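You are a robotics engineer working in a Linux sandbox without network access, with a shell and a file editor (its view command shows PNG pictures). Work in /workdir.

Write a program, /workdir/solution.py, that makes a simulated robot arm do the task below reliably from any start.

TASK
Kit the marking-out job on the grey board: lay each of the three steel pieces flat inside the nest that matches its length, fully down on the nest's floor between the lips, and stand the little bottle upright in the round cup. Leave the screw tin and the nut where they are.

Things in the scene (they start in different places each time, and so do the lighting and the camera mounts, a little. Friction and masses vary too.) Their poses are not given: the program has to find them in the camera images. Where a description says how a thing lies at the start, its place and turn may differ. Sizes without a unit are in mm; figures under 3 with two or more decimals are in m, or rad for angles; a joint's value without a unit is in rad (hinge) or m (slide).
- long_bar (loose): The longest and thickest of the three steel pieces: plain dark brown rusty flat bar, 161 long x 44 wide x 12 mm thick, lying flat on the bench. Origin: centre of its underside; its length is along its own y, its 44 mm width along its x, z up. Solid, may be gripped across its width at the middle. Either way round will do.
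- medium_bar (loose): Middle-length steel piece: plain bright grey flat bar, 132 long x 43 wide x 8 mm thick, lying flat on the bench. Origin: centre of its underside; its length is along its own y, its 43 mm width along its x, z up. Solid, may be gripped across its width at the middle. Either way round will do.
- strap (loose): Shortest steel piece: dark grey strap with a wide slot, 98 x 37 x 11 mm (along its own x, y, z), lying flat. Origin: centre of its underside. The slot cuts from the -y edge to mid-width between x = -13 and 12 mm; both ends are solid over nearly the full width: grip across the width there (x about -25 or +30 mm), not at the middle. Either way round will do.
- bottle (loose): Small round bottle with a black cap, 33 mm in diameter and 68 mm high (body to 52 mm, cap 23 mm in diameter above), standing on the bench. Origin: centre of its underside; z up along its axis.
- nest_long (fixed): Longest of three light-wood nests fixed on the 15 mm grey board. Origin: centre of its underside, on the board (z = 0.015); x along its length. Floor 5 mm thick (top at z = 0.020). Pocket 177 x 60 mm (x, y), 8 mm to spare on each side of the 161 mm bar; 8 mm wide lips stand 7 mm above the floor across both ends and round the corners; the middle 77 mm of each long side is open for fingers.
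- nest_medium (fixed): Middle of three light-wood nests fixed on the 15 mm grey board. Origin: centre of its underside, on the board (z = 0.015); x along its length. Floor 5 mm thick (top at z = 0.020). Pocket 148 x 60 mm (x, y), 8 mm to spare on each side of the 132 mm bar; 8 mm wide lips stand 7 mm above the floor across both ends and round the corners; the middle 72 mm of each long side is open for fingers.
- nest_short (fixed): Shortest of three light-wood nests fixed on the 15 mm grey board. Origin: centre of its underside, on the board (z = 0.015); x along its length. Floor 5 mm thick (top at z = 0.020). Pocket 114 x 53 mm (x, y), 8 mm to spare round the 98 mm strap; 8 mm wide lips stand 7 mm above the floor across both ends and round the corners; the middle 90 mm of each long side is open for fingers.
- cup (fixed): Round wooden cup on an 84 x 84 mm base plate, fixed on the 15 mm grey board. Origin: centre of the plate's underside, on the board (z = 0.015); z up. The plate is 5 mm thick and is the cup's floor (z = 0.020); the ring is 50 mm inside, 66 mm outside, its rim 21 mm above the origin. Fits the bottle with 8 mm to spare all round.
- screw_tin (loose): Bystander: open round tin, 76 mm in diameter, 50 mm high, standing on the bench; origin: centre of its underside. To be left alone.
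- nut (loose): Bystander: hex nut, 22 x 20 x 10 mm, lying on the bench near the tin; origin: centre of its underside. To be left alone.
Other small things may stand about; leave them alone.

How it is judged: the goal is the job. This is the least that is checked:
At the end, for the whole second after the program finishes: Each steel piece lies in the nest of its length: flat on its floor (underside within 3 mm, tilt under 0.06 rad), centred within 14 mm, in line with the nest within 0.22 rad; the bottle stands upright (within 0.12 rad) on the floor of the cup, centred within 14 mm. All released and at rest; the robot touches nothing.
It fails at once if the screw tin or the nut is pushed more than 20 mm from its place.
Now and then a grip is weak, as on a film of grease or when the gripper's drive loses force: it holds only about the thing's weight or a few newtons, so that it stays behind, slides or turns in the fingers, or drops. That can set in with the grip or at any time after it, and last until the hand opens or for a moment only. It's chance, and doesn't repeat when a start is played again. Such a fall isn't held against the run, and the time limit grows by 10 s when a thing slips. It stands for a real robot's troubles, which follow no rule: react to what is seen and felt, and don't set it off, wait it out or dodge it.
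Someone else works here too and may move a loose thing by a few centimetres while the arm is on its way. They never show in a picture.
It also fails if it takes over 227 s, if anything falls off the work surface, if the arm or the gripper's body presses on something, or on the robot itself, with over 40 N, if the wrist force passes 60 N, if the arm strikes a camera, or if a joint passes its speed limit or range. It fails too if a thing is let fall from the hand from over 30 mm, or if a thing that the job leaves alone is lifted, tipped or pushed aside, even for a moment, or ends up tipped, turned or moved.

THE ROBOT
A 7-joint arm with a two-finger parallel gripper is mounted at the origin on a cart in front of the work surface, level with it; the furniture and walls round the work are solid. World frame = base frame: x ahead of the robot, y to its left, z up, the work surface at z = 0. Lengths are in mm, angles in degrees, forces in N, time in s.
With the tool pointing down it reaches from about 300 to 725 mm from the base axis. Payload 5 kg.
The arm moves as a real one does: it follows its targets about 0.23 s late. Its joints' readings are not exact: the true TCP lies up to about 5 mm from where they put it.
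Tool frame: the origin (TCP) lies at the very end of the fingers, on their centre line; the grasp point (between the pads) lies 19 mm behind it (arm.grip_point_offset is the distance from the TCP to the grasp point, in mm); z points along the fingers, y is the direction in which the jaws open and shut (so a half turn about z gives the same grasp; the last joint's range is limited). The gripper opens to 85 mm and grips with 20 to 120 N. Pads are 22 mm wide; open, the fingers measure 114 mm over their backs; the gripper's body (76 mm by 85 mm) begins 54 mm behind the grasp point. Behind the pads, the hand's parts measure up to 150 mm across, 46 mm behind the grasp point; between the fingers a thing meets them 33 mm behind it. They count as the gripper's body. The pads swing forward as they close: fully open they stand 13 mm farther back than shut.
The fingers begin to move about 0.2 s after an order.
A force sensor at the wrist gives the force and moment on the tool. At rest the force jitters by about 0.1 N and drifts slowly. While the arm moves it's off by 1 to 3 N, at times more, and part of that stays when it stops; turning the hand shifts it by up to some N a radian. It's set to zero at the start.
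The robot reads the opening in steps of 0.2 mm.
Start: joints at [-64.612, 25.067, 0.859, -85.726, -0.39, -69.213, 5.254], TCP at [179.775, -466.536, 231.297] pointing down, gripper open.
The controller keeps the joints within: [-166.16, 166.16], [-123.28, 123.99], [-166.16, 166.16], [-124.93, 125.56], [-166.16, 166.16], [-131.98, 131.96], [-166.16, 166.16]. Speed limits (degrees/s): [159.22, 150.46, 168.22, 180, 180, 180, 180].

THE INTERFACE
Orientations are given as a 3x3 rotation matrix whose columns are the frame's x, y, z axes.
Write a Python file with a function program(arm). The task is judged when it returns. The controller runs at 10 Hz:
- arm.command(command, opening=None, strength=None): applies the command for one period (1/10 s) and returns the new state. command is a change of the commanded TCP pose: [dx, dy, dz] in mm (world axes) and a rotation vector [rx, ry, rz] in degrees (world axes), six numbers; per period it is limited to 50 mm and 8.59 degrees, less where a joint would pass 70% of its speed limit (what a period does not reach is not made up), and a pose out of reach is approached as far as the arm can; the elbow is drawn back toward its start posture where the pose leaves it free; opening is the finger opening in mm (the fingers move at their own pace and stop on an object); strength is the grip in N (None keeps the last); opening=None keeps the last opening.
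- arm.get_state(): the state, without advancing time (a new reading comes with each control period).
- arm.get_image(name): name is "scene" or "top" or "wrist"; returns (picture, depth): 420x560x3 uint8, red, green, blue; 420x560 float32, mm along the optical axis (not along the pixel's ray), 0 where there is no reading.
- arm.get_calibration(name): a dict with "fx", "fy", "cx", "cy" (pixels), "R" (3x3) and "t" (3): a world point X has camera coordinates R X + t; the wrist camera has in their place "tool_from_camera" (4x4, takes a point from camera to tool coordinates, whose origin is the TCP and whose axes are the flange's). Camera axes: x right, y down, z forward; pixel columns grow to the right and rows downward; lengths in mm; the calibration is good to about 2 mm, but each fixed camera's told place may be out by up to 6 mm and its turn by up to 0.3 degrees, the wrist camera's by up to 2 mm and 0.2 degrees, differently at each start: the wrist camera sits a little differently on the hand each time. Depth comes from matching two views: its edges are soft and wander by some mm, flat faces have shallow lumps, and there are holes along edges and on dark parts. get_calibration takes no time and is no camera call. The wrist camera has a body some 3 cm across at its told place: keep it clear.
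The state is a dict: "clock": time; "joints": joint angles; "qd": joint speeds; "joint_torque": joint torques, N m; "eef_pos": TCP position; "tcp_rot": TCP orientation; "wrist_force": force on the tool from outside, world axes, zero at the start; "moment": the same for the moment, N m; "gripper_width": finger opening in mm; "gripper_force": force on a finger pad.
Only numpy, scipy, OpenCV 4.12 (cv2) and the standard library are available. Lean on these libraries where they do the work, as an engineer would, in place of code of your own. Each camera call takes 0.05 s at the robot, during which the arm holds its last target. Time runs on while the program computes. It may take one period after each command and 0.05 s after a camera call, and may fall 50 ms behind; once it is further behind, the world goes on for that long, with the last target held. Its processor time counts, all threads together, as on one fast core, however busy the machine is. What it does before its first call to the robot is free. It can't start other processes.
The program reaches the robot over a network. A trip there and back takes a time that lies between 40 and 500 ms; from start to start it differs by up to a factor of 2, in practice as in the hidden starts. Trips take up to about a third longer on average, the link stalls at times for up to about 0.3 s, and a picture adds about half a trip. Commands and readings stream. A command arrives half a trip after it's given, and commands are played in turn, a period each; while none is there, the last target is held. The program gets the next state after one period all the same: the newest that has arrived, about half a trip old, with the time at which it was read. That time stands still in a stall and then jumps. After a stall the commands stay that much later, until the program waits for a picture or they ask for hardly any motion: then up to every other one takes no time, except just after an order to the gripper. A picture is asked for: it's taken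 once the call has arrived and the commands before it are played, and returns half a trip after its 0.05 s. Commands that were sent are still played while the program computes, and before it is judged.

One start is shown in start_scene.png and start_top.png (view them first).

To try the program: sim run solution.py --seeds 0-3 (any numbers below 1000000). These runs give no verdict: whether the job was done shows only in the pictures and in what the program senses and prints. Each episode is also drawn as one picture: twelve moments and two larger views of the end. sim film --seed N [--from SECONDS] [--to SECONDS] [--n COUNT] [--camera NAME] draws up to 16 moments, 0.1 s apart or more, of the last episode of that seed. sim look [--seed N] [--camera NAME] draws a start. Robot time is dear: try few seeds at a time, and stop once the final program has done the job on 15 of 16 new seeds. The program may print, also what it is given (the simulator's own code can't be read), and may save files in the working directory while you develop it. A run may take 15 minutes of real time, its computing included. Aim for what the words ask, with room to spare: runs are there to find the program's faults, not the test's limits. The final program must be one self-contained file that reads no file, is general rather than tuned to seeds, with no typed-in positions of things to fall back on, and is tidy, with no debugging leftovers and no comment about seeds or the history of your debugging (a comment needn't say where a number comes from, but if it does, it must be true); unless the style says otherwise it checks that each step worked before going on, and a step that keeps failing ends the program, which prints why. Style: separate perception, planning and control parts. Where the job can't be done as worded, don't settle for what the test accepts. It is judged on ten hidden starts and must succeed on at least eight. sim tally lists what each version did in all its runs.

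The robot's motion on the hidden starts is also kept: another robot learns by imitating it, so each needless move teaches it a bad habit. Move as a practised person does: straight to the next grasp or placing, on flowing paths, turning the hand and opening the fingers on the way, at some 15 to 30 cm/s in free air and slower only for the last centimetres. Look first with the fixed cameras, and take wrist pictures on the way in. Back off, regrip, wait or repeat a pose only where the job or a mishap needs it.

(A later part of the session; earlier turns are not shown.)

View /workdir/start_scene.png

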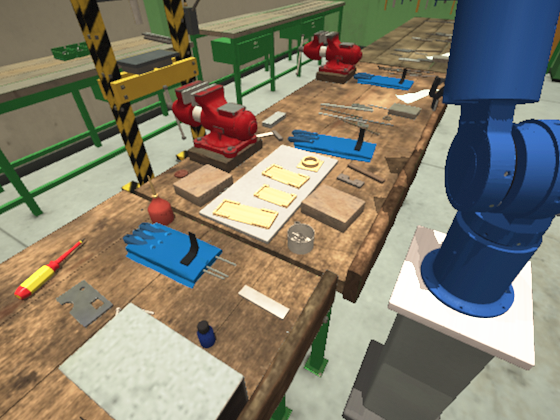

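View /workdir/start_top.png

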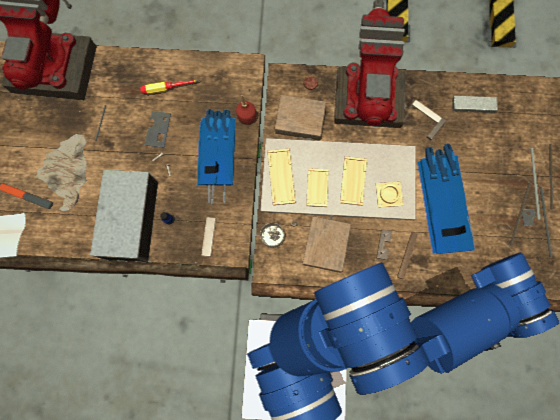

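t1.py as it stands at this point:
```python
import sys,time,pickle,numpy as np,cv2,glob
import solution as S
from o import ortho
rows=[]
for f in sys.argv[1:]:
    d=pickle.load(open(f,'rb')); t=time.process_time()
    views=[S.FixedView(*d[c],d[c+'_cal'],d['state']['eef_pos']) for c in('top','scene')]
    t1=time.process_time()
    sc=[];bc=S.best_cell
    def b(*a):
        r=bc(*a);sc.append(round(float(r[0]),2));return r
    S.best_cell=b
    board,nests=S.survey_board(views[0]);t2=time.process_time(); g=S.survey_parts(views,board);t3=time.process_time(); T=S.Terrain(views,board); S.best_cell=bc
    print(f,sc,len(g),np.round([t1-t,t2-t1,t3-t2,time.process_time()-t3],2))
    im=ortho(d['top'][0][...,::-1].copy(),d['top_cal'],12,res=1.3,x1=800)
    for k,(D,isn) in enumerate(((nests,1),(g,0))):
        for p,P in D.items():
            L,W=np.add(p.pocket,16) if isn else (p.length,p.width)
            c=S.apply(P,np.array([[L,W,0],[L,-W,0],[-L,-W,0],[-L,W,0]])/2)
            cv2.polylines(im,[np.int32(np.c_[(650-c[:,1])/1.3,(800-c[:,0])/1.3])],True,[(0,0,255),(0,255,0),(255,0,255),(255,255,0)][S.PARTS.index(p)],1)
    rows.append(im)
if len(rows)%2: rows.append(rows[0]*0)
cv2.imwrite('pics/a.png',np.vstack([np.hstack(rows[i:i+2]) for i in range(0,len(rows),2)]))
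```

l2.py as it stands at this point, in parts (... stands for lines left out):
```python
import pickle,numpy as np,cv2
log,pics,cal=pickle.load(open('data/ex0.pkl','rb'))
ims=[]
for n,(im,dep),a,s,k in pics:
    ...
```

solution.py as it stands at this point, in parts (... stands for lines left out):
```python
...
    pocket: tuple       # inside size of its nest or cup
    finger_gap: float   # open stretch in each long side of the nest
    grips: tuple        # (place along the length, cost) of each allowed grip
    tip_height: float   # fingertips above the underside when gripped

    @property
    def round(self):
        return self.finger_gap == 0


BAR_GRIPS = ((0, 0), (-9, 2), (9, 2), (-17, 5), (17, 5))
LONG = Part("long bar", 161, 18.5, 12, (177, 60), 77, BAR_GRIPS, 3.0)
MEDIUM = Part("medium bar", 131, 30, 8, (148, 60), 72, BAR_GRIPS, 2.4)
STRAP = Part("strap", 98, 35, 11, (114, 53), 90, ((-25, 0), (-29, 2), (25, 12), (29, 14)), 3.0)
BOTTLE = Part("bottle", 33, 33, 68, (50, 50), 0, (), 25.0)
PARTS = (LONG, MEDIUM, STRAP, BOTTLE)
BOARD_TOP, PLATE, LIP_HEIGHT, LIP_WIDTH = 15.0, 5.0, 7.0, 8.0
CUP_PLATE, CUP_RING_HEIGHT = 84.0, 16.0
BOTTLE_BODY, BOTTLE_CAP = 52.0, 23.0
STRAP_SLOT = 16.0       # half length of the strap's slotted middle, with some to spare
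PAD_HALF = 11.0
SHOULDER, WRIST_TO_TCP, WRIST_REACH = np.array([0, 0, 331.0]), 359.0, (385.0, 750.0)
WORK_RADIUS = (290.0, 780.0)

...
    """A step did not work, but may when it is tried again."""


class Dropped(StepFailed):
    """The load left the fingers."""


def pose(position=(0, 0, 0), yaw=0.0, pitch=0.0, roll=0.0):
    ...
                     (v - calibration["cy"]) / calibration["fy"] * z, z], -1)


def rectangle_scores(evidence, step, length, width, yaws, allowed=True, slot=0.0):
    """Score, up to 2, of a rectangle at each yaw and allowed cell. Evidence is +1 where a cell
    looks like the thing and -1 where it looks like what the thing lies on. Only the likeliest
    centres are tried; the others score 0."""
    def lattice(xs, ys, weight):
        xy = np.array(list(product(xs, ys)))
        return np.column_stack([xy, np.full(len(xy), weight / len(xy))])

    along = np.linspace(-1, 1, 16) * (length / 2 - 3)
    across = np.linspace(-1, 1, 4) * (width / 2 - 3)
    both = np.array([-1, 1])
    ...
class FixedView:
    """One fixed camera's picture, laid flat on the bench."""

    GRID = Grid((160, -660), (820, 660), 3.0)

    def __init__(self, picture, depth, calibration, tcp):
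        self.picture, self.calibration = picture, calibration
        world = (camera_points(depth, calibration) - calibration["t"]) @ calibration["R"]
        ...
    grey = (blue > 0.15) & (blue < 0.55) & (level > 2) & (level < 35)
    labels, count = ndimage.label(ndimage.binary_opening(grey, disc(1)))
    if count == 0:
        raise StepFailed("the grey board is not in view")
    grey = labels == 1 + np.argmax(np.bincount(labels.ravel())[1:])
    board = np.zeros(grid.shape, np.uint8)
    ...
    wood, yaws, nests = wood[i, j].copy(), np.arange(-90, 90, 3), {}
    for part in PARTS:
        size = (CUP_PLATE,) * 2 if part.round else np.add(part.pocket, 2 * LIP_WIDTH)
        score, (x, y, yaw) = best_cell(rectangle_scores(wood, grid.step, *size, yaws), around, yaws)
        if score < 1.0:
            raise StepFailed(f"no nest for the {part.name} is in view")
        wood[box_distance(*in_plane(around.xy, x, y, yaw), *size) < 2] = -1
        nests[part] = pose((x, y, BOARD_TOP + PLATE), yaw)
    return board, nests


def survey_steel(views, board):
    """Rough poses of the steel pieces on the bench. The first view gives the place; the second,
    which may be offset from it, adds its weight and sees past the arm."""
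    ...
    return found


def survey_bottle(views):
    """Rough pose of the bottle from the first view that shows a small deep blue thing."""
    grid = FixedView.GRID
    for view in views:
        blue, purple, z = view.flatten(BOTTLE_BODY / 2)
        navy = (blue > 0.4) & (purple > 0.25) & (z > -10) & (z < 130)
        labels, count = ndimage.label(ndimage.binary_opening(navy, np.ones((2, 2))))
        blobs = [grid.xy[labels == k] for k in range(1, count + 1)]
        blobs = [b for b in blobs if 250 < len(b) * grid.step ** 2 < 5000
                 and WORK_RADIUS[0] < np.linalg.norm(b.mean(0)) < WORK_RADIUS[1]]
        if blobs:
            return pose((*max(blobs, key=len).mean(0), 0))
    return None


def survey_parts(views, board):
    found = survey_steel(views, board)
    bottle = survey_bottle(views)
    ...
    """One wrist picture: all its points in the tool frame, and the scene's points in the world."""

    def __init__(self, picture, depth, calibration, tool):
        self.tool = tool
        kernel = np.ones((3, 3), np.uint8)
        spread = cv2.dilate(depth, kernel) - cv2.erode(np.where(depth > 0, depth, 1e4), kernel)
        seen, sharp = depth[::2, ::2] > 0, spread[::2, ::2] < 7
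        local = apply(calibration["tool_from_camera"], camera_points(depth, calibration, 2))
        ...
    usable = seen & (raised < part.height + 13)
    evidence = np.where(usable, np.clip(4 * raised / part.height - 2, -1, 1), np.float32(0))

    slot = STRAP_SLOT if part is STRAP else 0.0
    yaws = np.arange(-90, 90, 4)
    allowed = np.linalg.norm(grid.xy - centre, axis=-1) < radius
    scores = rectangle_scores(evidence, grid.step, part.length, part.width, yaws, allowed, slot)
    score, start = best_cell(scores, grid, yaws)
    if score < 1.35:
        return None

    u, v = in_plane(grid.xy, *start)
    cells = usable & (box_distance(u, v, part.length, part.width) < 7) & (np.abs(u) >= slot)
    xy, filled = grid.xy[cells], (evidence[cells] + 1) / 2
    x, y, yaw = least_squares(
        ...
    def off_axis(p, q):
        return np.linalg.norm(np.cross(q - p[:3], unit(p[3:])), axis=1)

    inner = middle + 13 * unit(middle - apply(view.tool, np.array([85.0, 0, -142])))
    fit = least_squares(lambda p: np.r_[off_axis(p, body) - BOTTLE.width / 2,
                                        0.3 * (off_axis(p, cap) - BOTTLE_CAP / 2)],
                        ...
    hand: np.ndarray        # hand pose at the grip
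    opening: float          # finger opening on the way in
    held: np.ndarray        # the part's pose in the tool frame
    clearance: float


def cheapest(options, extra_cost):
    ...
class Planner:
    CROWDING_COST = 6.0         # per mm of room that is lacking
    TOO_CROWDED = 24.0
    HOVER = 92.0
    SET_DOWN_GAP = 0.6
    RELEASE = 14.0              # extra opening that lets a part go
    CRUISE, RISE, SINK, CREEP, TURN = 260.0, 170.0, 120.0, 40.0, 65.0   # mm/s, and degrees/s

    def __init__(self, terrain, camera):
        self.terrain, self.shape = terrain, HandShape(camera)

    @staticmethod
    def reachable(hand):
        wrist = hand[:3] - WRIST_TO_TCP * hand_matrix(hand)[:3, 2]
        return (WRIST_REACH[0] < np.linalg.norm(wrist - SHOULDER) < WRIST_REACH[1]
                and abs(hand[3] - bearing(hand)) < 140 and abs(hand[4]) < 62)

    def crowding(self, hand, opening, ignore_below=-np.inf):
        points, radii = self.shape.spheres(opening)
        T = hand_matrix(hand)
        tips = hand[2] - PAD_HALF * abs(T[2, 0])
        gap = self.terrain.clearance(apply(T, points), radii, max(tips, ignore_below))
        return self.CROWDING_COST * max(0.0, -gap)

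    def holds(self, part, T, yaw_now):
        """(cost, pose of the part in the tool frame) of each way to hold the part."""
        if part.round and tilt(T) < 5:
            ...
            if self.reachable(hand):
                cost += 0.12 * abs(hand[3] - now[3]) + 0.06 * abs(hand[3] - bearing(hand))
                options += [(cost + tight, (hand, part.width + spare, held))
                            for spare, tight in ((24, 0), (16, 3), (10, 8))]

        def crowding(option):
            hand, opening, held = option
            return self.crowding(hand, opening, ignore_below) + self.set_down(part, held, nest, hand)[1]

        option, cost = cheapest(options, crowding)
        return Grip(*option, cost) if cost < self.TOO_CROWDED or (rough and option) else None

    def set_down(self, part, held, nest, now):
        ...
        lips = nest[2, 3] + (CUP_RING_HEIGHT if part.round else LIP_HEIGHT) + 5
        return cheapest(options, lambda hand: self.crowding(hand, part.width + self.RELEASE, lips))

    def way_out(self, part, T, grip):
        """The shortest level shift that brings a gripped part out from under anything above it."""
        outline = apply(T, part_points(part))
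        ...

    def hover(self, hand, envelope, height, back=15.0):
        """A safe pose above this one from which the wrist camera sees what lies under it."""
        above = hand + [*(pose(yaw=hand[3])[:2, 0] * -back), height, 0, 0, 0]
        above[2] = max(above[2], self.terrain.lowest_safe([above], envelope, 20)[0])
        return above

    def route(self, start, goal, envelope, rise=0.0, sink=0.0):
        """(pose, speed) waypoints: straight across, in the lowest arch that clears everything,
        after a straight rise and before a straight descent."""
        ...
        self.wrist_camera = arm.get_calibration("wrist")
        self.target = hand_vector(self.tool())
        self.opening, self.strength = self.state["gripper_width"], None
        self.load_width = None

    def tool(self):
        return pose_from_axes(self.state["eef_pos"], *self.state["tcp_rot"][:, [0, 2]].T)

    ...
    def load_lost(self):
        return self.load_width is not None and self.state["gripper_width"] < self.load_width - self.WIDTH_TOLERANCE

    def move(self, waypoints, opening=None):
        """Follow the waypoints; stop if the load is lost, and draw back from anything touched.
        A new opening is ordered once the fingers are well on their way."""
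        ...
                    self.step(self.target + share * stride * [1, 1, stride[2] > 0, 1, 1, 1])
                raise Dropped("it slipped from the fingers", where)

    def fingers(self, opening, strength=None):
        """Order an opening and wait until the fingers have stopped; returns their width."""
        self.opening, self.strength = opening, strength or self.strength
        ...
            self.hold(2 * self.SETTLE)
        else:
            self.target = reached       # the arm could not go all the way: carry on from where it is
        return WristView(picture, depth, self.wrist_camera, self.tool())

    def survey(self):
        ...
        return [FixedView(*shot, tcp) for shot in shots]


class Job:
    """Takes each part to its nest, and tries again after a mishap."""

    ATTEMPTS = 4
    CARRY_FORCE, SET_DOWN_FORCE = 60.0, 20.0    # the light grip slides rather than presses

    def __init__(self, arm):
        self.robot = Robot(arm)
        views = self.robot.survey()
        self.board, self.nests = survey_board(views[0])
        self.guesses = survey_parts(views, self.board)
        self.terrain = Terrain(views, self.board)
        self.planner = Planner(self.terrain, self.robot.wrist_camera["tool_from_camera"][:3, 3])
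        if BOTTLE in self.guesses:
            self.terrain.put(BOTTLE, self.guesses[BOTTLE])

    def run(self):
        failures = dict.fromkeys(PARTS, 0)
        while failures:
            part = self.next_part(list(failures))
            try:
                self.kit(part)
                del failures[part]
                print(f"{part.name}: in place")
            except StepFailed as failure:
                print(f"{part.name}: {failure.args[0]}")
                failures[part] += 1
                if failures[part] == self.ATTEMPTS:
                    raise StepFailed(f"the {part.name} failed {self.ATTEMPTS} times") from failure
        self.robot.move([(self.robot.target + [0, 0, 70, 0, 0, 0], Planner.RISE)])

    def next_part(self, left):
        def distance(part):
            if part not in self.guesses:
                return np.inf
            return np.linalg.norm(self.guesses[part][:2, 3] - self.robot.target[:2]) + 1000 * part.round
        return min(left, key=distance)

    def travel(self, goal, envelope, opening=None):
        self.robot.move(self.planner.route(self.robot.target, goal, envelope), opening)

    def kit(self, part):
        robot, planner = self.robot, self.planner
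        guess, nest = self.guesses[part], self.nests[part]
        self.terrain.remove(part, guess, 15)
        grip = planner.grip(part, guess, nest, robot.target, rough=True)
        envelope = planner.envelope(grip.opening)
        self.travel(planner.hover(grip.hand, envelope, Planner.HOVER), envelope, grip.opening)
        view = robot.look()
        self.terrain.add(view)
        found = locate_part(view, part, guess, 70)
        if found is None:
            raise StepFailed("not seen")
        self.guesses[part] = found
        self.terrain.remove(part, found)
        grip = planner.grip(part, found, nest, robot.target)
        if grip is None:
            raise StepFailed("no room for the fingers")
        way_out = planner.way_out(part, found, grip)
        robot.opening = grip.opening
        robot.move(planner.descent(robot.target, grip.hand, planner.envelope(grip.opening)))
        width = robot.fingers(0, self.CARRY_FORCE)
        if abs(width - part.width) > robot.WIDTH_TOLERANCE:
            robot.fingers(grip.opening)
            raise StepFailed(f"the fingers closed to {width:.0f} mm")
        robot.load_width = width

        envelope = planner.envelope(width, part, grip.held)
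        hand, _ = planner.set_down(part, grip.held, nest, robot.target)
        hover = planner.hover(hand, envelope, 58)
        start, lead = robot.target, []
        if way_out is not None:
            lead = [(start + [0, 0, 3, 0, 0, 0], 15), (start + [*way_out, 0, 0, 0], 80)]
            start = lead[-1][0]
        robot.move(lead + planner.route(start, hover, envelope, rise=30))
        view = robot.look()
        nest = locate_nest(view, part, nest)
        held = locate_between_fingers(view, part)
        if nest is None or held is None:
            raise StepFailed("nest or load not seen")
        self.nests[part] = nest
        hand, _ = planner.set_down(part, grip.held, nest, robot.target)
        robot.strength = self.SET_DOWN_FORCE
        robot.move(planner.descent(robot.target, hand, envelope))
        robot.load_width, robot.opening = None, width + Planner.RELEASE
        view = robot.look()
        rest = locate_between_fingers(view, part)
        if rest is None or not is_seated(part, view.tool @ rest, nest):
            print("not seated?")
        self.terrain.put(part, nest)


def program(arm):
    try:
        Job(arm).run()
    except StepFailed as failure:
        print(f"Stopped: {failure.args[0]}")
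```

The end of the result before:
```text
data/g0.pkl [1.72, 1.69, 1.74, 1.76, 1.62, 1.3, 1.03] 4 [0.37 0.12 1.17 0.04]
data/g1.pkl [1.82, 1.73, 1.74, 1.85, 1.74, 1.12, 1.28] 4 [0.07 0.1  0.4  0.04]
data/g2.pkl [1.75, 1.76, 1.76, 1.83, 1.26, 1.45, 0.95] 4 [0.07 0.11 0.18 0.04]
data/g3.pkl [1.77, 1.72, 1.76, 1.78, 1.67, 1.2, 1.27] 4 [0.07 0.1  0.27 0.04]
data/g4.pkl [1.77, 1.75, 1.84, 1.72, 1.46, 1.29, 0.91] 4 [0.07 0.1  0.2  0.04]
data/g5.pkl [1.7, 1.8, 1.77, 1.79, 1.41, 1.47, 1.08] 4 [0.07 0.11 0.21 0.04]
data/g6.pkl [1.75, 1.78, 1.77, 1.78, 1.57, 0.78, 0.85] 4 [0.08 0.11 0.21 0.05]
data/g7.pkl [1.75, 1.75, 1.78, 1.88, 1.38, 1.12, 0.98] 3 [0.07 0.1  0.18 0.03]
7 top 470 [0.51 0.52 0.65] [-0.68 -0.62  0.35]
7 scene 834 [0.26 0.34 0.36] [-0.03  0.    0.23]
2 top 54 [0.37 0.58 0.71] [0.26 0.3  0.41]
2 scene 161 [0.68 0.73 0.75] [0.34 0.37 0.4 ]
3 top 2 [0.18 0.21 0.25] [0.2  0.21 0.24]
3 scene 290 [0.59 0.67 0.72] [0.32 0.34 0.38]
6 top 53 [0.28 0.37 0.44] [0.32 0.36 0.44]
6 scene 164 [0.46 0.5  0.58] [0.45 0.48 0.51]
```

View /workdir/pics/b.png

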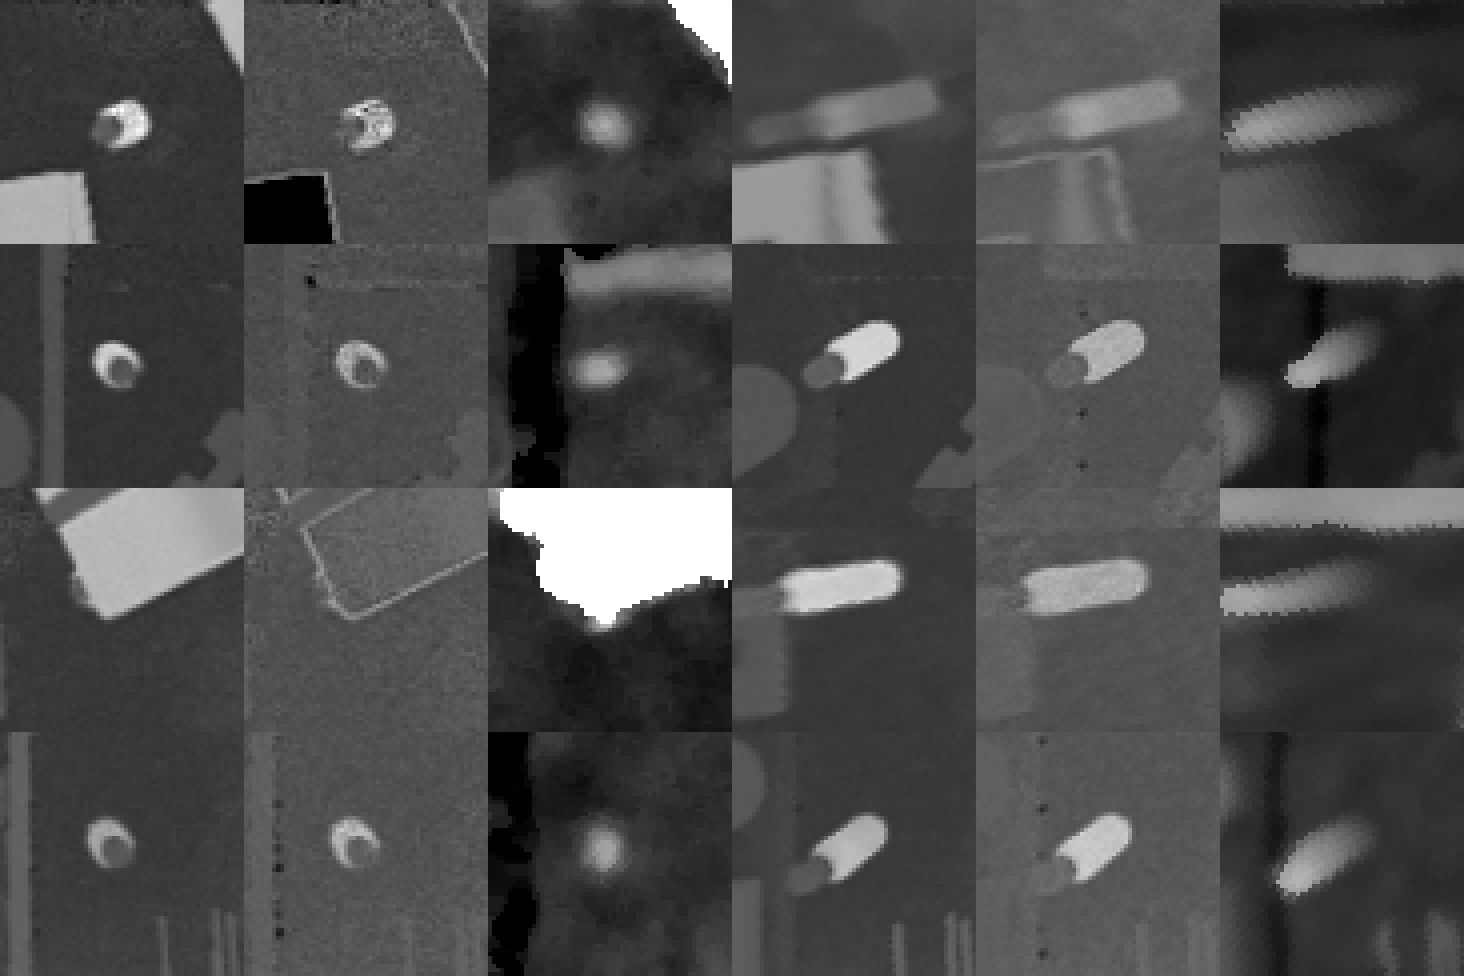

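```bash
cd /workdir; python3 - <<'E'
s=open('solution.py').read()
def rep(a,b):
    global s
    assert s.count(a)==1,a
    s=s.replace(a,b)
def between(a,b,new):
    global s
    i=s.index(a);j=s.index(b,i) if b else len(s); s=s[:i]+new+s[j:]
between("def survey_bottle","def survey_parts",'''def survey_bottle(views):
    """Rough pose of the one small deep blue thing within reach, or None."""
    grid, shares = FixedView.GRID, []
    for view in views:
        blue, purple, z = view.bench_tints(BOTTLE_BODY / 2)
        navy = (blue > 0.45) & (purple > 0.15) & (z > -18) & (z < 130) & FixedView.IN_REACH
        shares.append(cv2.GaussianBlur(navy.astype(np.float32), (0, 0), 12 / grid.step))
    scores = fuse(*(share[None] for share in shares))
    score, (x, y, _) = best_cell(scores, grid, [0])
    return pose((x, y, 0)) if score > 0.1 else None


''')
rep('''    GRID = Grid((160, -660), (820, 660), 3.0)
''','''    GRID = Grid((160, -660), (820, 660), 3.0)
    IN_REACH = np.abs(np.linalg.norm(GRID.xy, axis=-1) - np.mean(WORK_RADIUS)) < np.ptp(WORK_RADIUS) / 2
''')
between("def survey_steel","def survey_bottle",'''def fuse(top, scene):
    """Join the two fixed cameras' scores. The top camera gives the place; the scene camera, whose
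    picture may be offset from it, adds its weight and sees past the arm."""
    nearby = np.array([cv2.dilate(layer, np.ones((11, 11), np.uint8)) for layer in scene])
    return (top + 0.8 * nearby + 0.2 * scene) / 2


def survey_steel(views, board):
    """Rough poses of the steel pieces that lie on the bench."""
    grid, bright, rusty = FixedView.GRID, [], []
    for view in views:
        blue, purple, z = view.bench_tints(9.0)
        bench = (z > -18) & (z < 26) & ~grow(board, 2) & (blue < 0.55)
        rust = np.minimum(blue / 0.08 + purple / 0.06 - 1, (0.26 - blue) / 0.06)
        for maps, likeness in (bright, blue / 0.08 - 1.3), (rusty, rust):
            maps.append(np.where(bench, np.clip(likeness, -1, 1), -0.3).astype(np.float32))

    yaws, found = np.arange(-90, 90, 6), {}
    for part, maps in (MEDIUM, bright), (STRAP, bright), (LONG, rusty):
        scores = fuse(*(rectangle_scores(m, grid.step, part, yaws, FixedView.IN_REACH) for m in maps))
        score, (x, y, yaw) = best_cell(scores, grid, yaws)
        if score > 0.5:
            found[part] = pose((x, y, 0), yaw)
            taken = box_distance(*in_plane(grid.xy, x, y, yaw), part.length, part.width) < 14
            for evidence in bright + rusty:
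                evidence[taken] = -1
    return found


''')
rep("def rectangle_scores(evidence, step, length, width, yaws, allowed=True, slot=0.0):","def rectangle_scores(evidence, step, shape, yaws, allowed=True):")
rep("    along = np.linspace(-1, 1, 16)","    length, width, slot = shape\n    along = np.linspace(-1, 1, 16)")
rep('''Score, up to 2, of a rectangle at each yaw and allowed cell. Evidence is +1 where a cell
    looks like the thing and -1 where it looks like what the thing lies on. Only the likeliest
    centres are tried; the others score 0.''','''Score, up to 2, of a (length, width, slot) outline at each yaw and allowed cell. Evidence is
    +1 where a cell looks like the thing and -1 where it looks like what the thing lies on. Only
    the likeliest centres are tried; the others score 0.''')
rep("rectangle_scores(m, grid.step, part, yaws","rectangle_scores(m, grid.step, part.outline, yaws")
rep("grid.step, *size, yaws), around","grid.step, (*size, 0), yaws), around")
rep('''    slot = STRAP_SLOT if part is STRAP else 0.0
''','')
rep("grid.step, part.length, part.width, yaws, allowed, slot)","grid.step, part.outline, yaws, allowed)")
rep("(np.abs(u) >= slot)","(np.abs(u) >= part.slot)")
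rep('''when gripped

''','''when gripped
    slot: float = 0.0   # half length of a cut-away middle, with some to spare

    @property
    def outline(self):
        return self.length, self.width, self.slot

''')
rep("(29, 14)), 3.0)","(29, 14)), 3.0, 16.0)")
rep("STRAP_SLOT = 16.0       # half length of the strap's slotted middle, with some to spare\n","")
rep("SHOULDER, WRIST_TO_TCP, WRIST_REACH = np.array([0, 0, 331.0]), 359.0, (385.0, 750.0)","SHOULDER_HEIGHT, UPPER_ARM, FOREARM, WRIST_TO_TCP = 331.0, 420.0, 341.0, 359.0")
rep('''class Dropped(StepFailed):
    """The load left the fingers."""
''','''class Blocked(StepFailed):
    """There is no room to grip a part."""


class Bumped(StepFailed):
    """The hand or its load touched something on the way."""


class Dropped(StepFailed):
    """The load left the fingers at this place."""

    def __init__(self, where):
        super().__init__("it slipped from the fingers")
        self.where = where


class GiveUp(Exception):
    """The job cannot go on."""
''')
s=s.replace('raise StepFailed("the grey','raise GiveUp("the grey').replace('raise StepFailed(f"no nest','raise GiveUp(f"no nest')
rep("        self.tool = tool\n","        self.tool = tool\n        self.eye = apply(tool, calibration[\"tool_from_camera\"][:3, 3])\n")
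rep("apply(view.tool, np.array([85.0, 0, -142]))","view.eye")
between("    @staticmethod\n    def reachable","    def crowding",'''    @staticmethod
    def reachable(hand):
        """Whether the arm holds this pose with its elbow and wrist well inside their ranges."""
        pointing = hand_matrix(hand)[:3, 2]
        wrist = hand[:3] - WRIST_TO_TCP * pointing - [0, 0, SHOULDER_HEIGHT]
        span = np.linalg.norm(wrist)
        if not 0.48 < span / (UPPER_ARM + FOREARM) < 0.985:
            return False
        droop = np.arccos((span ** 2 + FOREARM ** 2 - UPPER_ARM ** 2) / (2 * span * FOREARM))
        forearm = pose(yaw=bearing(wrist), pitch=np.degrees(np.arcsin(wrist[2] / span) - droop))[:3, 0]
        bend = np.degrees(np.arccos(forearm @ pointing))
        return 18 < bend < 120 and abs(hand[3] - bearing(hand)) < 140 and abs(hand[4]) < 62

''')
rep('''        return Grip(*option, cost) if''','''        return Grip(*option) if''')
rep("    clearance: float\n","")
rep("    def way_out(",'''    def lay_down(self, part, held, planned, nest, now):
        """Hand poses that put a steel piece down as it now sits in the fingers. One that has turned
        there is landed on its low end and swung down flat about it."""
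        turned = np.degrees(Rotation.from_matrix(held[:3, :3] @ planned[:3, :3].T).as_rotvec()[1])
        pads = np.array([0, 0, -4.0])
        level = pose(pads, pitch=turned) @ pose(-pads) @ held
        hand, _ = self.set_down(part, level, nest, now)
        hand[2] = max(hand[2], nest[2, 3] + 1.5 + PAD_HALF * np.sin(np.radians(abs(hand[4]))))
        if abs(turned) < 4:
            return [hand]
        lying = hand_matrix(hand) @ level
        gripped = apply(inv(level), pads)
        edge = np.array([np.sign(-turned) * part.length / 2, 0, 0])
        return [hand + [*lying[:3, :3] @ (apply(pose(edge, pitch=angle), gripped - edge) - gripped), 0, 0, 0]
                for angle in np.linspace(turned, 0, 8)]

    def turn_over(self, T, nest, now):
        """For a lying bottle that cannot be stood up from where it is: a grip from straight above,
        and a level place and direction to lay it in from which it can."""
        z = self.terrain.z[::5, ::5]
        xy = Terrain.GRID.xy[::5, ::5]
        level = cv2.dilate(z, disc(6)) - cv2.erode(z, disc(6)) < 4
        level &= np.abs(np.linalg.norm(xy, axis=-1) - 500) < 80
        spots = np.column_stack([xy[level], z[level] + BOTTLE.width / 2])
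        spots = spots[np.argsort(np.linalg.norm(spots - T[:3, 3], axis=1))][::15][:8]
        options = []
        for flip in 0, 180:
            held = inv(pose((0, 0, 30), 0, 90) @ pose((0, 0, 10), flip, 0, 180))
            hand = hand_vector(T @ inv(held))
            if self.reachable(hand):
                options += [(0.1 * abs(hand[3] - now[3]) + tight, Grip(hand, BOTTLE.width + spare, held))
                            for spare, tight in self.OPENINGS]
        grip, cost = cheapest(options, lambda option: self.crowding(option.hand, option.opening))
        if cost < self.TOO_CROWDED:
            for spot, side in product(spots, (90, -90)):
                lying = pose(spot, bearing(spot) + side, -90) @ pose((0, 0, -BOTTLE.height / 2))
                hand = hand_vector(lying @ inv(grip.held)) + [0, 0, 1, 0, 0, 0]
                if self.reachable(hand) and self.grip(BOTTLE, lying, nest, hand):
                    return grip, hand, lying
        return None

    def way_out(''')
rep("for spare, tight in ((24, 0), (16, 3), (10, 8))]","for spare, tight in self.OPENINGS]")
rep("    HOVER = 92.0\n","    OPENINGS = ((24, 0), (16, 3), (10, 8))      # (opening beyond the part's width, cost)\n    PICK_HOVER, PLACE_HOVER, OVERVIEW = 92.0, 58.0, 200.0\n")
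rep("= 260.0, 170.0","= 240.0, 170.0")
rep("above = hand + [*(pose(yaw=hand[3])[:2, 0] * -back), height, 0, 0, 0]","above = np.r_[apply(hand_matrix(hand), np.array([-back, 0, -height])), hand[3:]]")
rep("    def route(",'''    def overview(self, place):
        """A high pose from which the wrist camera sees a wide patch round this place."""
        radius = np.clip(np.linalg.norm(place[:2]) + 15, 380, 650)
        hand = np.array([*unit(place[:2]) * radius, 0, bearing(place), 0, 0])
        return self.hover(hand, self.envelope(85), self.OVERVIEW, 0)

    def route(''')
between("    def move(self","    def fingers",'''    def push(self):
        return np.linalg.norm(self.state["wrist_force"] - self.force_in_air)

    def move(self, waypoints, opening=None):
        """Follow the waypoints; stop if the load is lost, and draw back from anything touched.
        A new opening is ordered once the fingers are well on their way."""
        path = Planner.trajectory(self.target, waypoints, self.PERIOD)
        limit = self.push() + self.BUMP
        for k, hand in enumerate(path):
            if opening is not None and k == min(5, len(path) // 3):
                self.opening = opening
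            self.step(hand)
            if self.push() > limit:
                for earlier in path[k::-2][1:7]:
                    self.step(earlier)
                self.hold(2 * self.SETTLE)
                raise Bumped("the hand touched something on its way")
            if self.load_lost():
                where, self.load_width = self.state["eef_pos"].copy(), None
                ahead = path[min(k + 1, len(path) - 1)] - hand
                for share in 0.6, 0.25:
                    self.step(self.target + share * ahead)
                raise Dropped(where)

''')
rep("        self.load_width = None\n\n    def tool","        self.load_width, self.force_in_air = None, self.state[\"wrist_force\"]\n\n    def tool")
rep('''        return WristView(picture''','''        if self.push() < self.BUMP / 2:
            self.force_in_air = self.state["wrist_force"]
        return WristView(picture''')
between("class Job:",None,'''class Job:
    """Takes each part to its nest, and tries again after a mishap."""

    ATTEMPTS = 5
    CARRY_FORCE, SET_DOWN_FORCE = 60.0, 20.0    # the light grip slides rather than presses
    NEAR, WIDE = 75.0, 240.0                    # search radius in a close view and in an overview

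    def __init__(self, arm):
        self.robot = Robot(arm)
        views = self.robot.survey()
        self.board, self.nests = survey_board(views[0])
        self.guesses = survey_parts(views, self.board)
        self.terrain = Terrain(views, self.board)
        self.planner = Planner(self.terrain, self.robot.wrist_camera["tool_from_camera"][:3, 3])
        self.lost = {}          # where to start looking for parts that have gone astray
        if BOTTLE in self.guesses:
            self.terrain.put(BOTTLE, self.guesses[BOTTLE])

    def run(self):
        left, failures = list(PARTS), dict.fromkeys(PARTS, 0)
        postponed = dict.fromkeys(PARTS, 0)
        while left:
            part = min(left, key=lambda p: (postponed[p], self.rank(p)))
            try:
                self.kit(part)
                left.remove(part)
                print(f"{part.name}: in place")
            except StepFailed as failure:
                print(f"{part.name}: {failure}")
                failures[part] += 1
                postponed[part] += isinstance(failure, Blocked)
                if failures[part] == self.ATTEMPTS:
                    raise GiveUp(f"the {part.name} failed {self.ATTEMPTS} times: {failure}") from failure
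        self.robot.move([(self.robot.target + [0, 0, 70, 0, 0, 0], Planner.RISE)])

    def rank(self, part):
        """Strays first, then the nearest; the bottle late, since it would stand in the way."""
        if part in self.lost:
            return 0
        if part not in self.guesses:
            return np.inf
        return np.linalg.norm(self.guesses[part][:2, 3] - self.robot.target[:2]) + 1000 * part.round

    def kit(self, part):
        found = self.approach(part)
        if not is_seated(part, found, self.nests[part]):
            grip = self.planner.grip(part, found, self.nests[part], self.robot.target)
            try:
                if grip is None:
                    self.make_grippable(part, found)
                self.pick(part, grip)
                self.place(part, grip, self.planner.way_out(part, found, grip))
            except Dropped as drop:
                if part.round or np.linalg.norm(drop.where[:2] - grip.hand[:2]) > 30:
                    self.lost[part] = drop.where
                raise
        self.terrain.put(part, self.nests[part])

    def look_from(self, hand, opening):
        """Go to this pose with empty fingers, take a picture and bring the map up to date."""
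        envelope = self.planner.envelope(opening)
        self.robot.move(self.planner.route(self.robot.target, hand, envelope), opening)
        view = self.robot.look()
        self.terrain.add(view)
        return view

    def approach(self, part):
        """Bring the hand over a part, ready to grip it, and return the part's exact pose."""
        if part in self.lost or part not in self.guesses:
            self.guesses[part] = self.search(part)
        guess, planner = self.guesses[part], self.planner
        self.terrain.remove(part, guess, 12)
        grip = planner.grip(part, guess, self.nests[part], self.robot.target, rough=True)
        if grip is None:
            view = self.look_from(planner.overview(guess[:3, 3]), 85)
        else:
            hover = planner.hover(grip.hand, planner.envelope(grip.opening), Planner.PICK_HOVER)
            view = self.look_from(hover, grip.opening)
        found = locate_part(view, part, guess, self.NEAR)
        if found is None:
            self.lost[part] = guess[:3, 3]
            raise StepFailed("it is not where it was expected")
        self.guesses[part] = found
        self.terrain.remove(part, found)
        return found

    def search(self, part):
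        """Rough pose of a missing part: look where it was last known, then with the fixed
        cameras, then all along the bench."""
        def overlook(place):
            view = self.look_from(self.planner.overview(place), 85)
            return locate_part(view, part, pose(place), self.WIDE)

        found = overlook(self.lost.pop(part)) if part in self.lost else None
        if found is None:
            seen = survey_parts(self.robot.survey(), self.board).get(part)
            places = [pose(yaw=angle)[:3, 0] * 540 for angle in (-42, -14, 14, 42)]
            places.sort(key=lambda place: np.linalg.norm(place[:2] - self.robot.target[:2]))
            for place in places if seen is None else [seen[:3, 3]] + places:
                found = overlook(place)
                if found is not None:
                    break
            else:
                raise GiveUp(f"the {part.name} is nowhere to be seen")
        return found

    def pick(self, part, grip):
        robot, planner = self.robot, self.planner
        robot.opening = grip.opening
        robot.move(planner.descent(robot.target, grip.hand, planner.envelope(grip.opening)))
        width = robot.fingers(0, self.CARRY_FORCE)
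        if abs(width - part.width) > robot.WIDTH_TOLERANCE:
            robot.fingers(grip.opening)
            self.terrain.put(part, self.guesses[part])
            raise StepFailed(f"the fingers closed to {width:.0f} mm")
        robot.load_width = width

    def place(self, part, grip, way_out):
        """Carry the part to its nest, set it down, let go and check that it lies right."""
        robot, planner, held = self.robot, self.planner, grip.held
        lead = [] if way_out is None else [(robot.target + [0, 0, 3, 0, 0, 0], 15),
                                           (robot.target + [*way_out, 0, 0, 0], 80)]
        for _ in range(self.ATTEMPTS):
            try:
                envelope = planner.envelope(part.width, part, held)
                hand, _ = planner.set_down(part, grip.held, self.nests[part], robot.target)
                hover = planner.hover(hand, envelope, Planner.PLACE_HOVER)
                robot.move(lead + planner.route(lead[-1][0] if lead else robot.target, hover, envelope))
                view = robot.look()
                if robot.load_lost():
                    robot.load_width = None
                    raise Dropped(robot.target[:3])
                held = locate_between_fingers(view, part)
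                held = grip.held if held is None else held
                self.lower(part, held, grip.held, view)
                break
            except Bumped as bump:
                print(f"{part.name}: {bump}")
                lead = []
        else:
            raise GiveUp(f"the {part.name} could not be set down")

        robot.load_width, robot.opening = None, part.width + Planner.RELEASE
        view = robot.look()
        self.guesses[part] = self.nests[part]
        rest = locate_between_fingers(view, part)
        if rest is None or not is_seated(part, view.tool @ rest, self.nests[part]):
            self.terrain.put(part, self.nests[part])
            raise StepFailed("it does not seem to lie right in its nest")

    def lower(self, part, held, planned, view):
        robot, planner = self.robot, self.planner
        nest = locate_nest(view, part, self.nests[part])
        if nest is None:
            raise GiveUp(f"the nest of the {part.name} is not where it was seen")
        self.nests[part] = nest
        if part.round:
            hand, _ = planner.set_down(part, held, nest, robot.target)
            hands = [planner.set_down(part, planned, nest, robot.target)[0] if hand is None else hand]
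        else:
            hands = planner.lay_down(part, held, planned, nest, robot.target)
        robot.strength = self.SET_DOWN_FORCE
        robot.move(planner.descent(robot.target, hands[0], planner.envelope(part.width, part, held))
                   + [(hand, Planner.CREEP) for hand in hands[1:]])

    def make_grippable(self, part, found):
        """Lay a fallen bottle so that it can be stood up. Ends the attempt either way."""
        robot, planner = self.robot, self.planner
        plan = part.round and tilt(found) > 70 and planner.turn_over(found, self.nests[part], robot.target)
        if not plan:
            self.terrain.put(part, found)
            raise Blocked("there is no room to grip it")
        grip, hand, lying = plan
        self.pick(part, grip)
        envelope = planner.envelope(part.width, part, grip.held)
        robot.move(planner.route(robot.target, hand + [0, 0, 10, 0, 0, 0], envelope) + [(hand, Planner.CREEP / 2)])
        robot.hold(robot.SETTLE)
        robot.fingers(part.width + Planner.RELEASE)
        self.guesses[part] = lying
        self.terrain.put(part, lying)
        raise StepFailed("it had to be turned before it can be stood up")


def program(arm):
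    try:
        Job(arm).run()
    except (GiveUp, StepFailed) as reason:
        print(f"Stopped: {reason}")
''')
open('solution.py','w').write(s)
E
OMP_NUM_THREADS=1 python3 t1.py data/g?.pkl
cat > t3.py <<'E'
import pickle,numpy as np,time,solution as S
np.set_printoptions(suppress=True,precision=2,linewidth=200)
log,pics,cal=pickle.load(open('data/ex0.pkl','rb'));D={p[0]:p for p in pics}
def V(n):
    _,(im,dep),a,s,k=D[n]; return S.WristView(im,dep,cal,S.pose_from_axes(s['eef_pos'],*s['tcp_rot'][:,[0,2]].T))
def sh(T): return None if T is None else np.r_[T[:3,3],S.Rotation.from_matrix(T[:3,:3]).as_euler('ZYX',degrees=True)]
bc=S.best_cell
def b(*a):
    r=bc(*a);print('   score',round(float(r[0]),2),end=' ');return r
S.best_cell=b
for n,g in(('strap',(387,-387)),('long',(363,-256)),('med',(488,217)),('placed',(636,-48)),('nestmed',(666,87)),('bottle',(493,415))):
    for p in S.PARTS:
        t=time.process_time();v=V(n);r=S.locate_part(v,p,S.pose((*g,0)),75);print(n,p.name,sh(r),round(time.process_time()-t,2))
for n,p,g in(('nestlong',S.LONG,S.pose((646,-58,20),-8)),('low',S.LONG,S.pose((626,-38,20),-12)),('cup',S.BOTTLE,S.pose((702,-175,20),-6)),('nestmed',S.MEDIUM,S.pose((660,95,20),6))):
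    t=time.process_time();print(n,sh(S.locate_nest(V(n),p,g)),time.process_time()-t)
for n in('grip','held','nestlong','low'):
    t=time.process_time();print(n,sh(S.locate_between_fingers(V(n),S.LONG)),time.process_time()-t)
E
OMP_NUM_THREADS=1 python3 t3.py
```

```text
data/g0.pkl [1.72, 1.69, 1.74, 1.76, 1.62, 1.41, 1.03, 0.63] 4 [0.45 0.13 1.33 0.03]
data/g1.pkl [1.82, 1.73, 1.74, 1.85, 1.74, 1.26, 1.28, 0.6] 4 [0.06 0.1  0.52 0.04]
data/g2.pkl [1.75, 1.76, 1.76, 1.83, 1.26, 1.61, 0.95, 0.55] 4 [0.08 0.13 0.21 0.05]
data/g3.pkl [1.77, 1.72, 1.76, 1.78, 1.67, 1.23, 1.27, 0.4] 4 [0.09 0.14 0.35 0.04]
data/g4.pkl [1.77, 1.75, 1.84, 1.72, 1.46, 1.49, 0.91, 0.55] 4 [0.09 0.12 0.2  0.04]
data/g5.pkl [1.7, 1.8, 1.77, 1.79, 1.41, 1.63, 1.08, 0.58] 4 [0.08 0.11 0.21 0.04]
data/g6.pkl [1.75, 1.78, 1.77, 1.78, 1.57, 0.86, 0.85, 0.52] 4 [0.09 0.13 0.28 0.15]
data/g7.pkl [1.75, 1.75, 1.78, 1.88, 1.39, 1.27, 0.87, 0.48] 4 [0.09 0.12 1.24 0.04]
   score 0.9 strap long bar None 0.19
   score 1.23 strap medium bar None 0.06
   score 1.73 strap strap [ 382.81 -389.2    -0.23    0.07    0.      0.  ] 0.05
strap bottle None 0.02
   score 1.85 long long bar [ 367.49 -260.02    0.44  -22.11    0.      0.  ] 0.06
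   score 1.13 long medium bar None 0.04
   score 0.97 long strap None 0.04
long bottle None 0.02
   score 1.03 med long bar None 0.05
   score 1.93 med medium bar [483.64 215.71  -0.19 -13.2    0.     0.  ] 0.05
   score 1.25 med strap None 0.03
med bottle None 0.01
   score 1.67 placed long bar [643.29 -50.57  38.01 -11.8   -2.24  -0.  ] 0.05
   score 1.13 placed medium bar None 0.04
   score 0.96 placed strap None 0.03
placed bottle None 0.02
   score 0.43 nestmed long bar None 0.03
   score 0.5 nestmed medium bar None 0.03
   score 0.46 nestmed strap None 0.02
nestmed bottle None 0.02
   score 0.28 bottle long bar None 0.03
   score 0.37 bottle medium bar None 0.03
   score 0.45 bottle strap None 0.02
bottle bottle [492.85 408.85  -0.77   0.     0.     0.  ] 0.02
nestlong [628.48 -49.92  19.64  -9.77   0.     0.  ] 0.08285085100000011
low [628.59 -49.9   19.04  -9.87   0.     0.  ] 0.17448552699999986
cup [ 694.25 -176.3    19.42   -7.54    0.      0.  ] 0.07777305900000009
nestmed [657.99  86.74  19.31   4.87   0.     0.  ] 0.06253084499999995
grip [  5.24   0.     0.85   0.    -0.42 180.  ] 0.019288926999999845
held [  5.23   0.     0.86   0.    -0.49 180.  ] 0.018326651000000194
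nestlong [  4.66   0.     0.9    0.    -0.47 180.  ] 0.019086187000000088
low [  5.23   0.     0.92   0.    -0.5  180.  ] 0.01975307199999987
```

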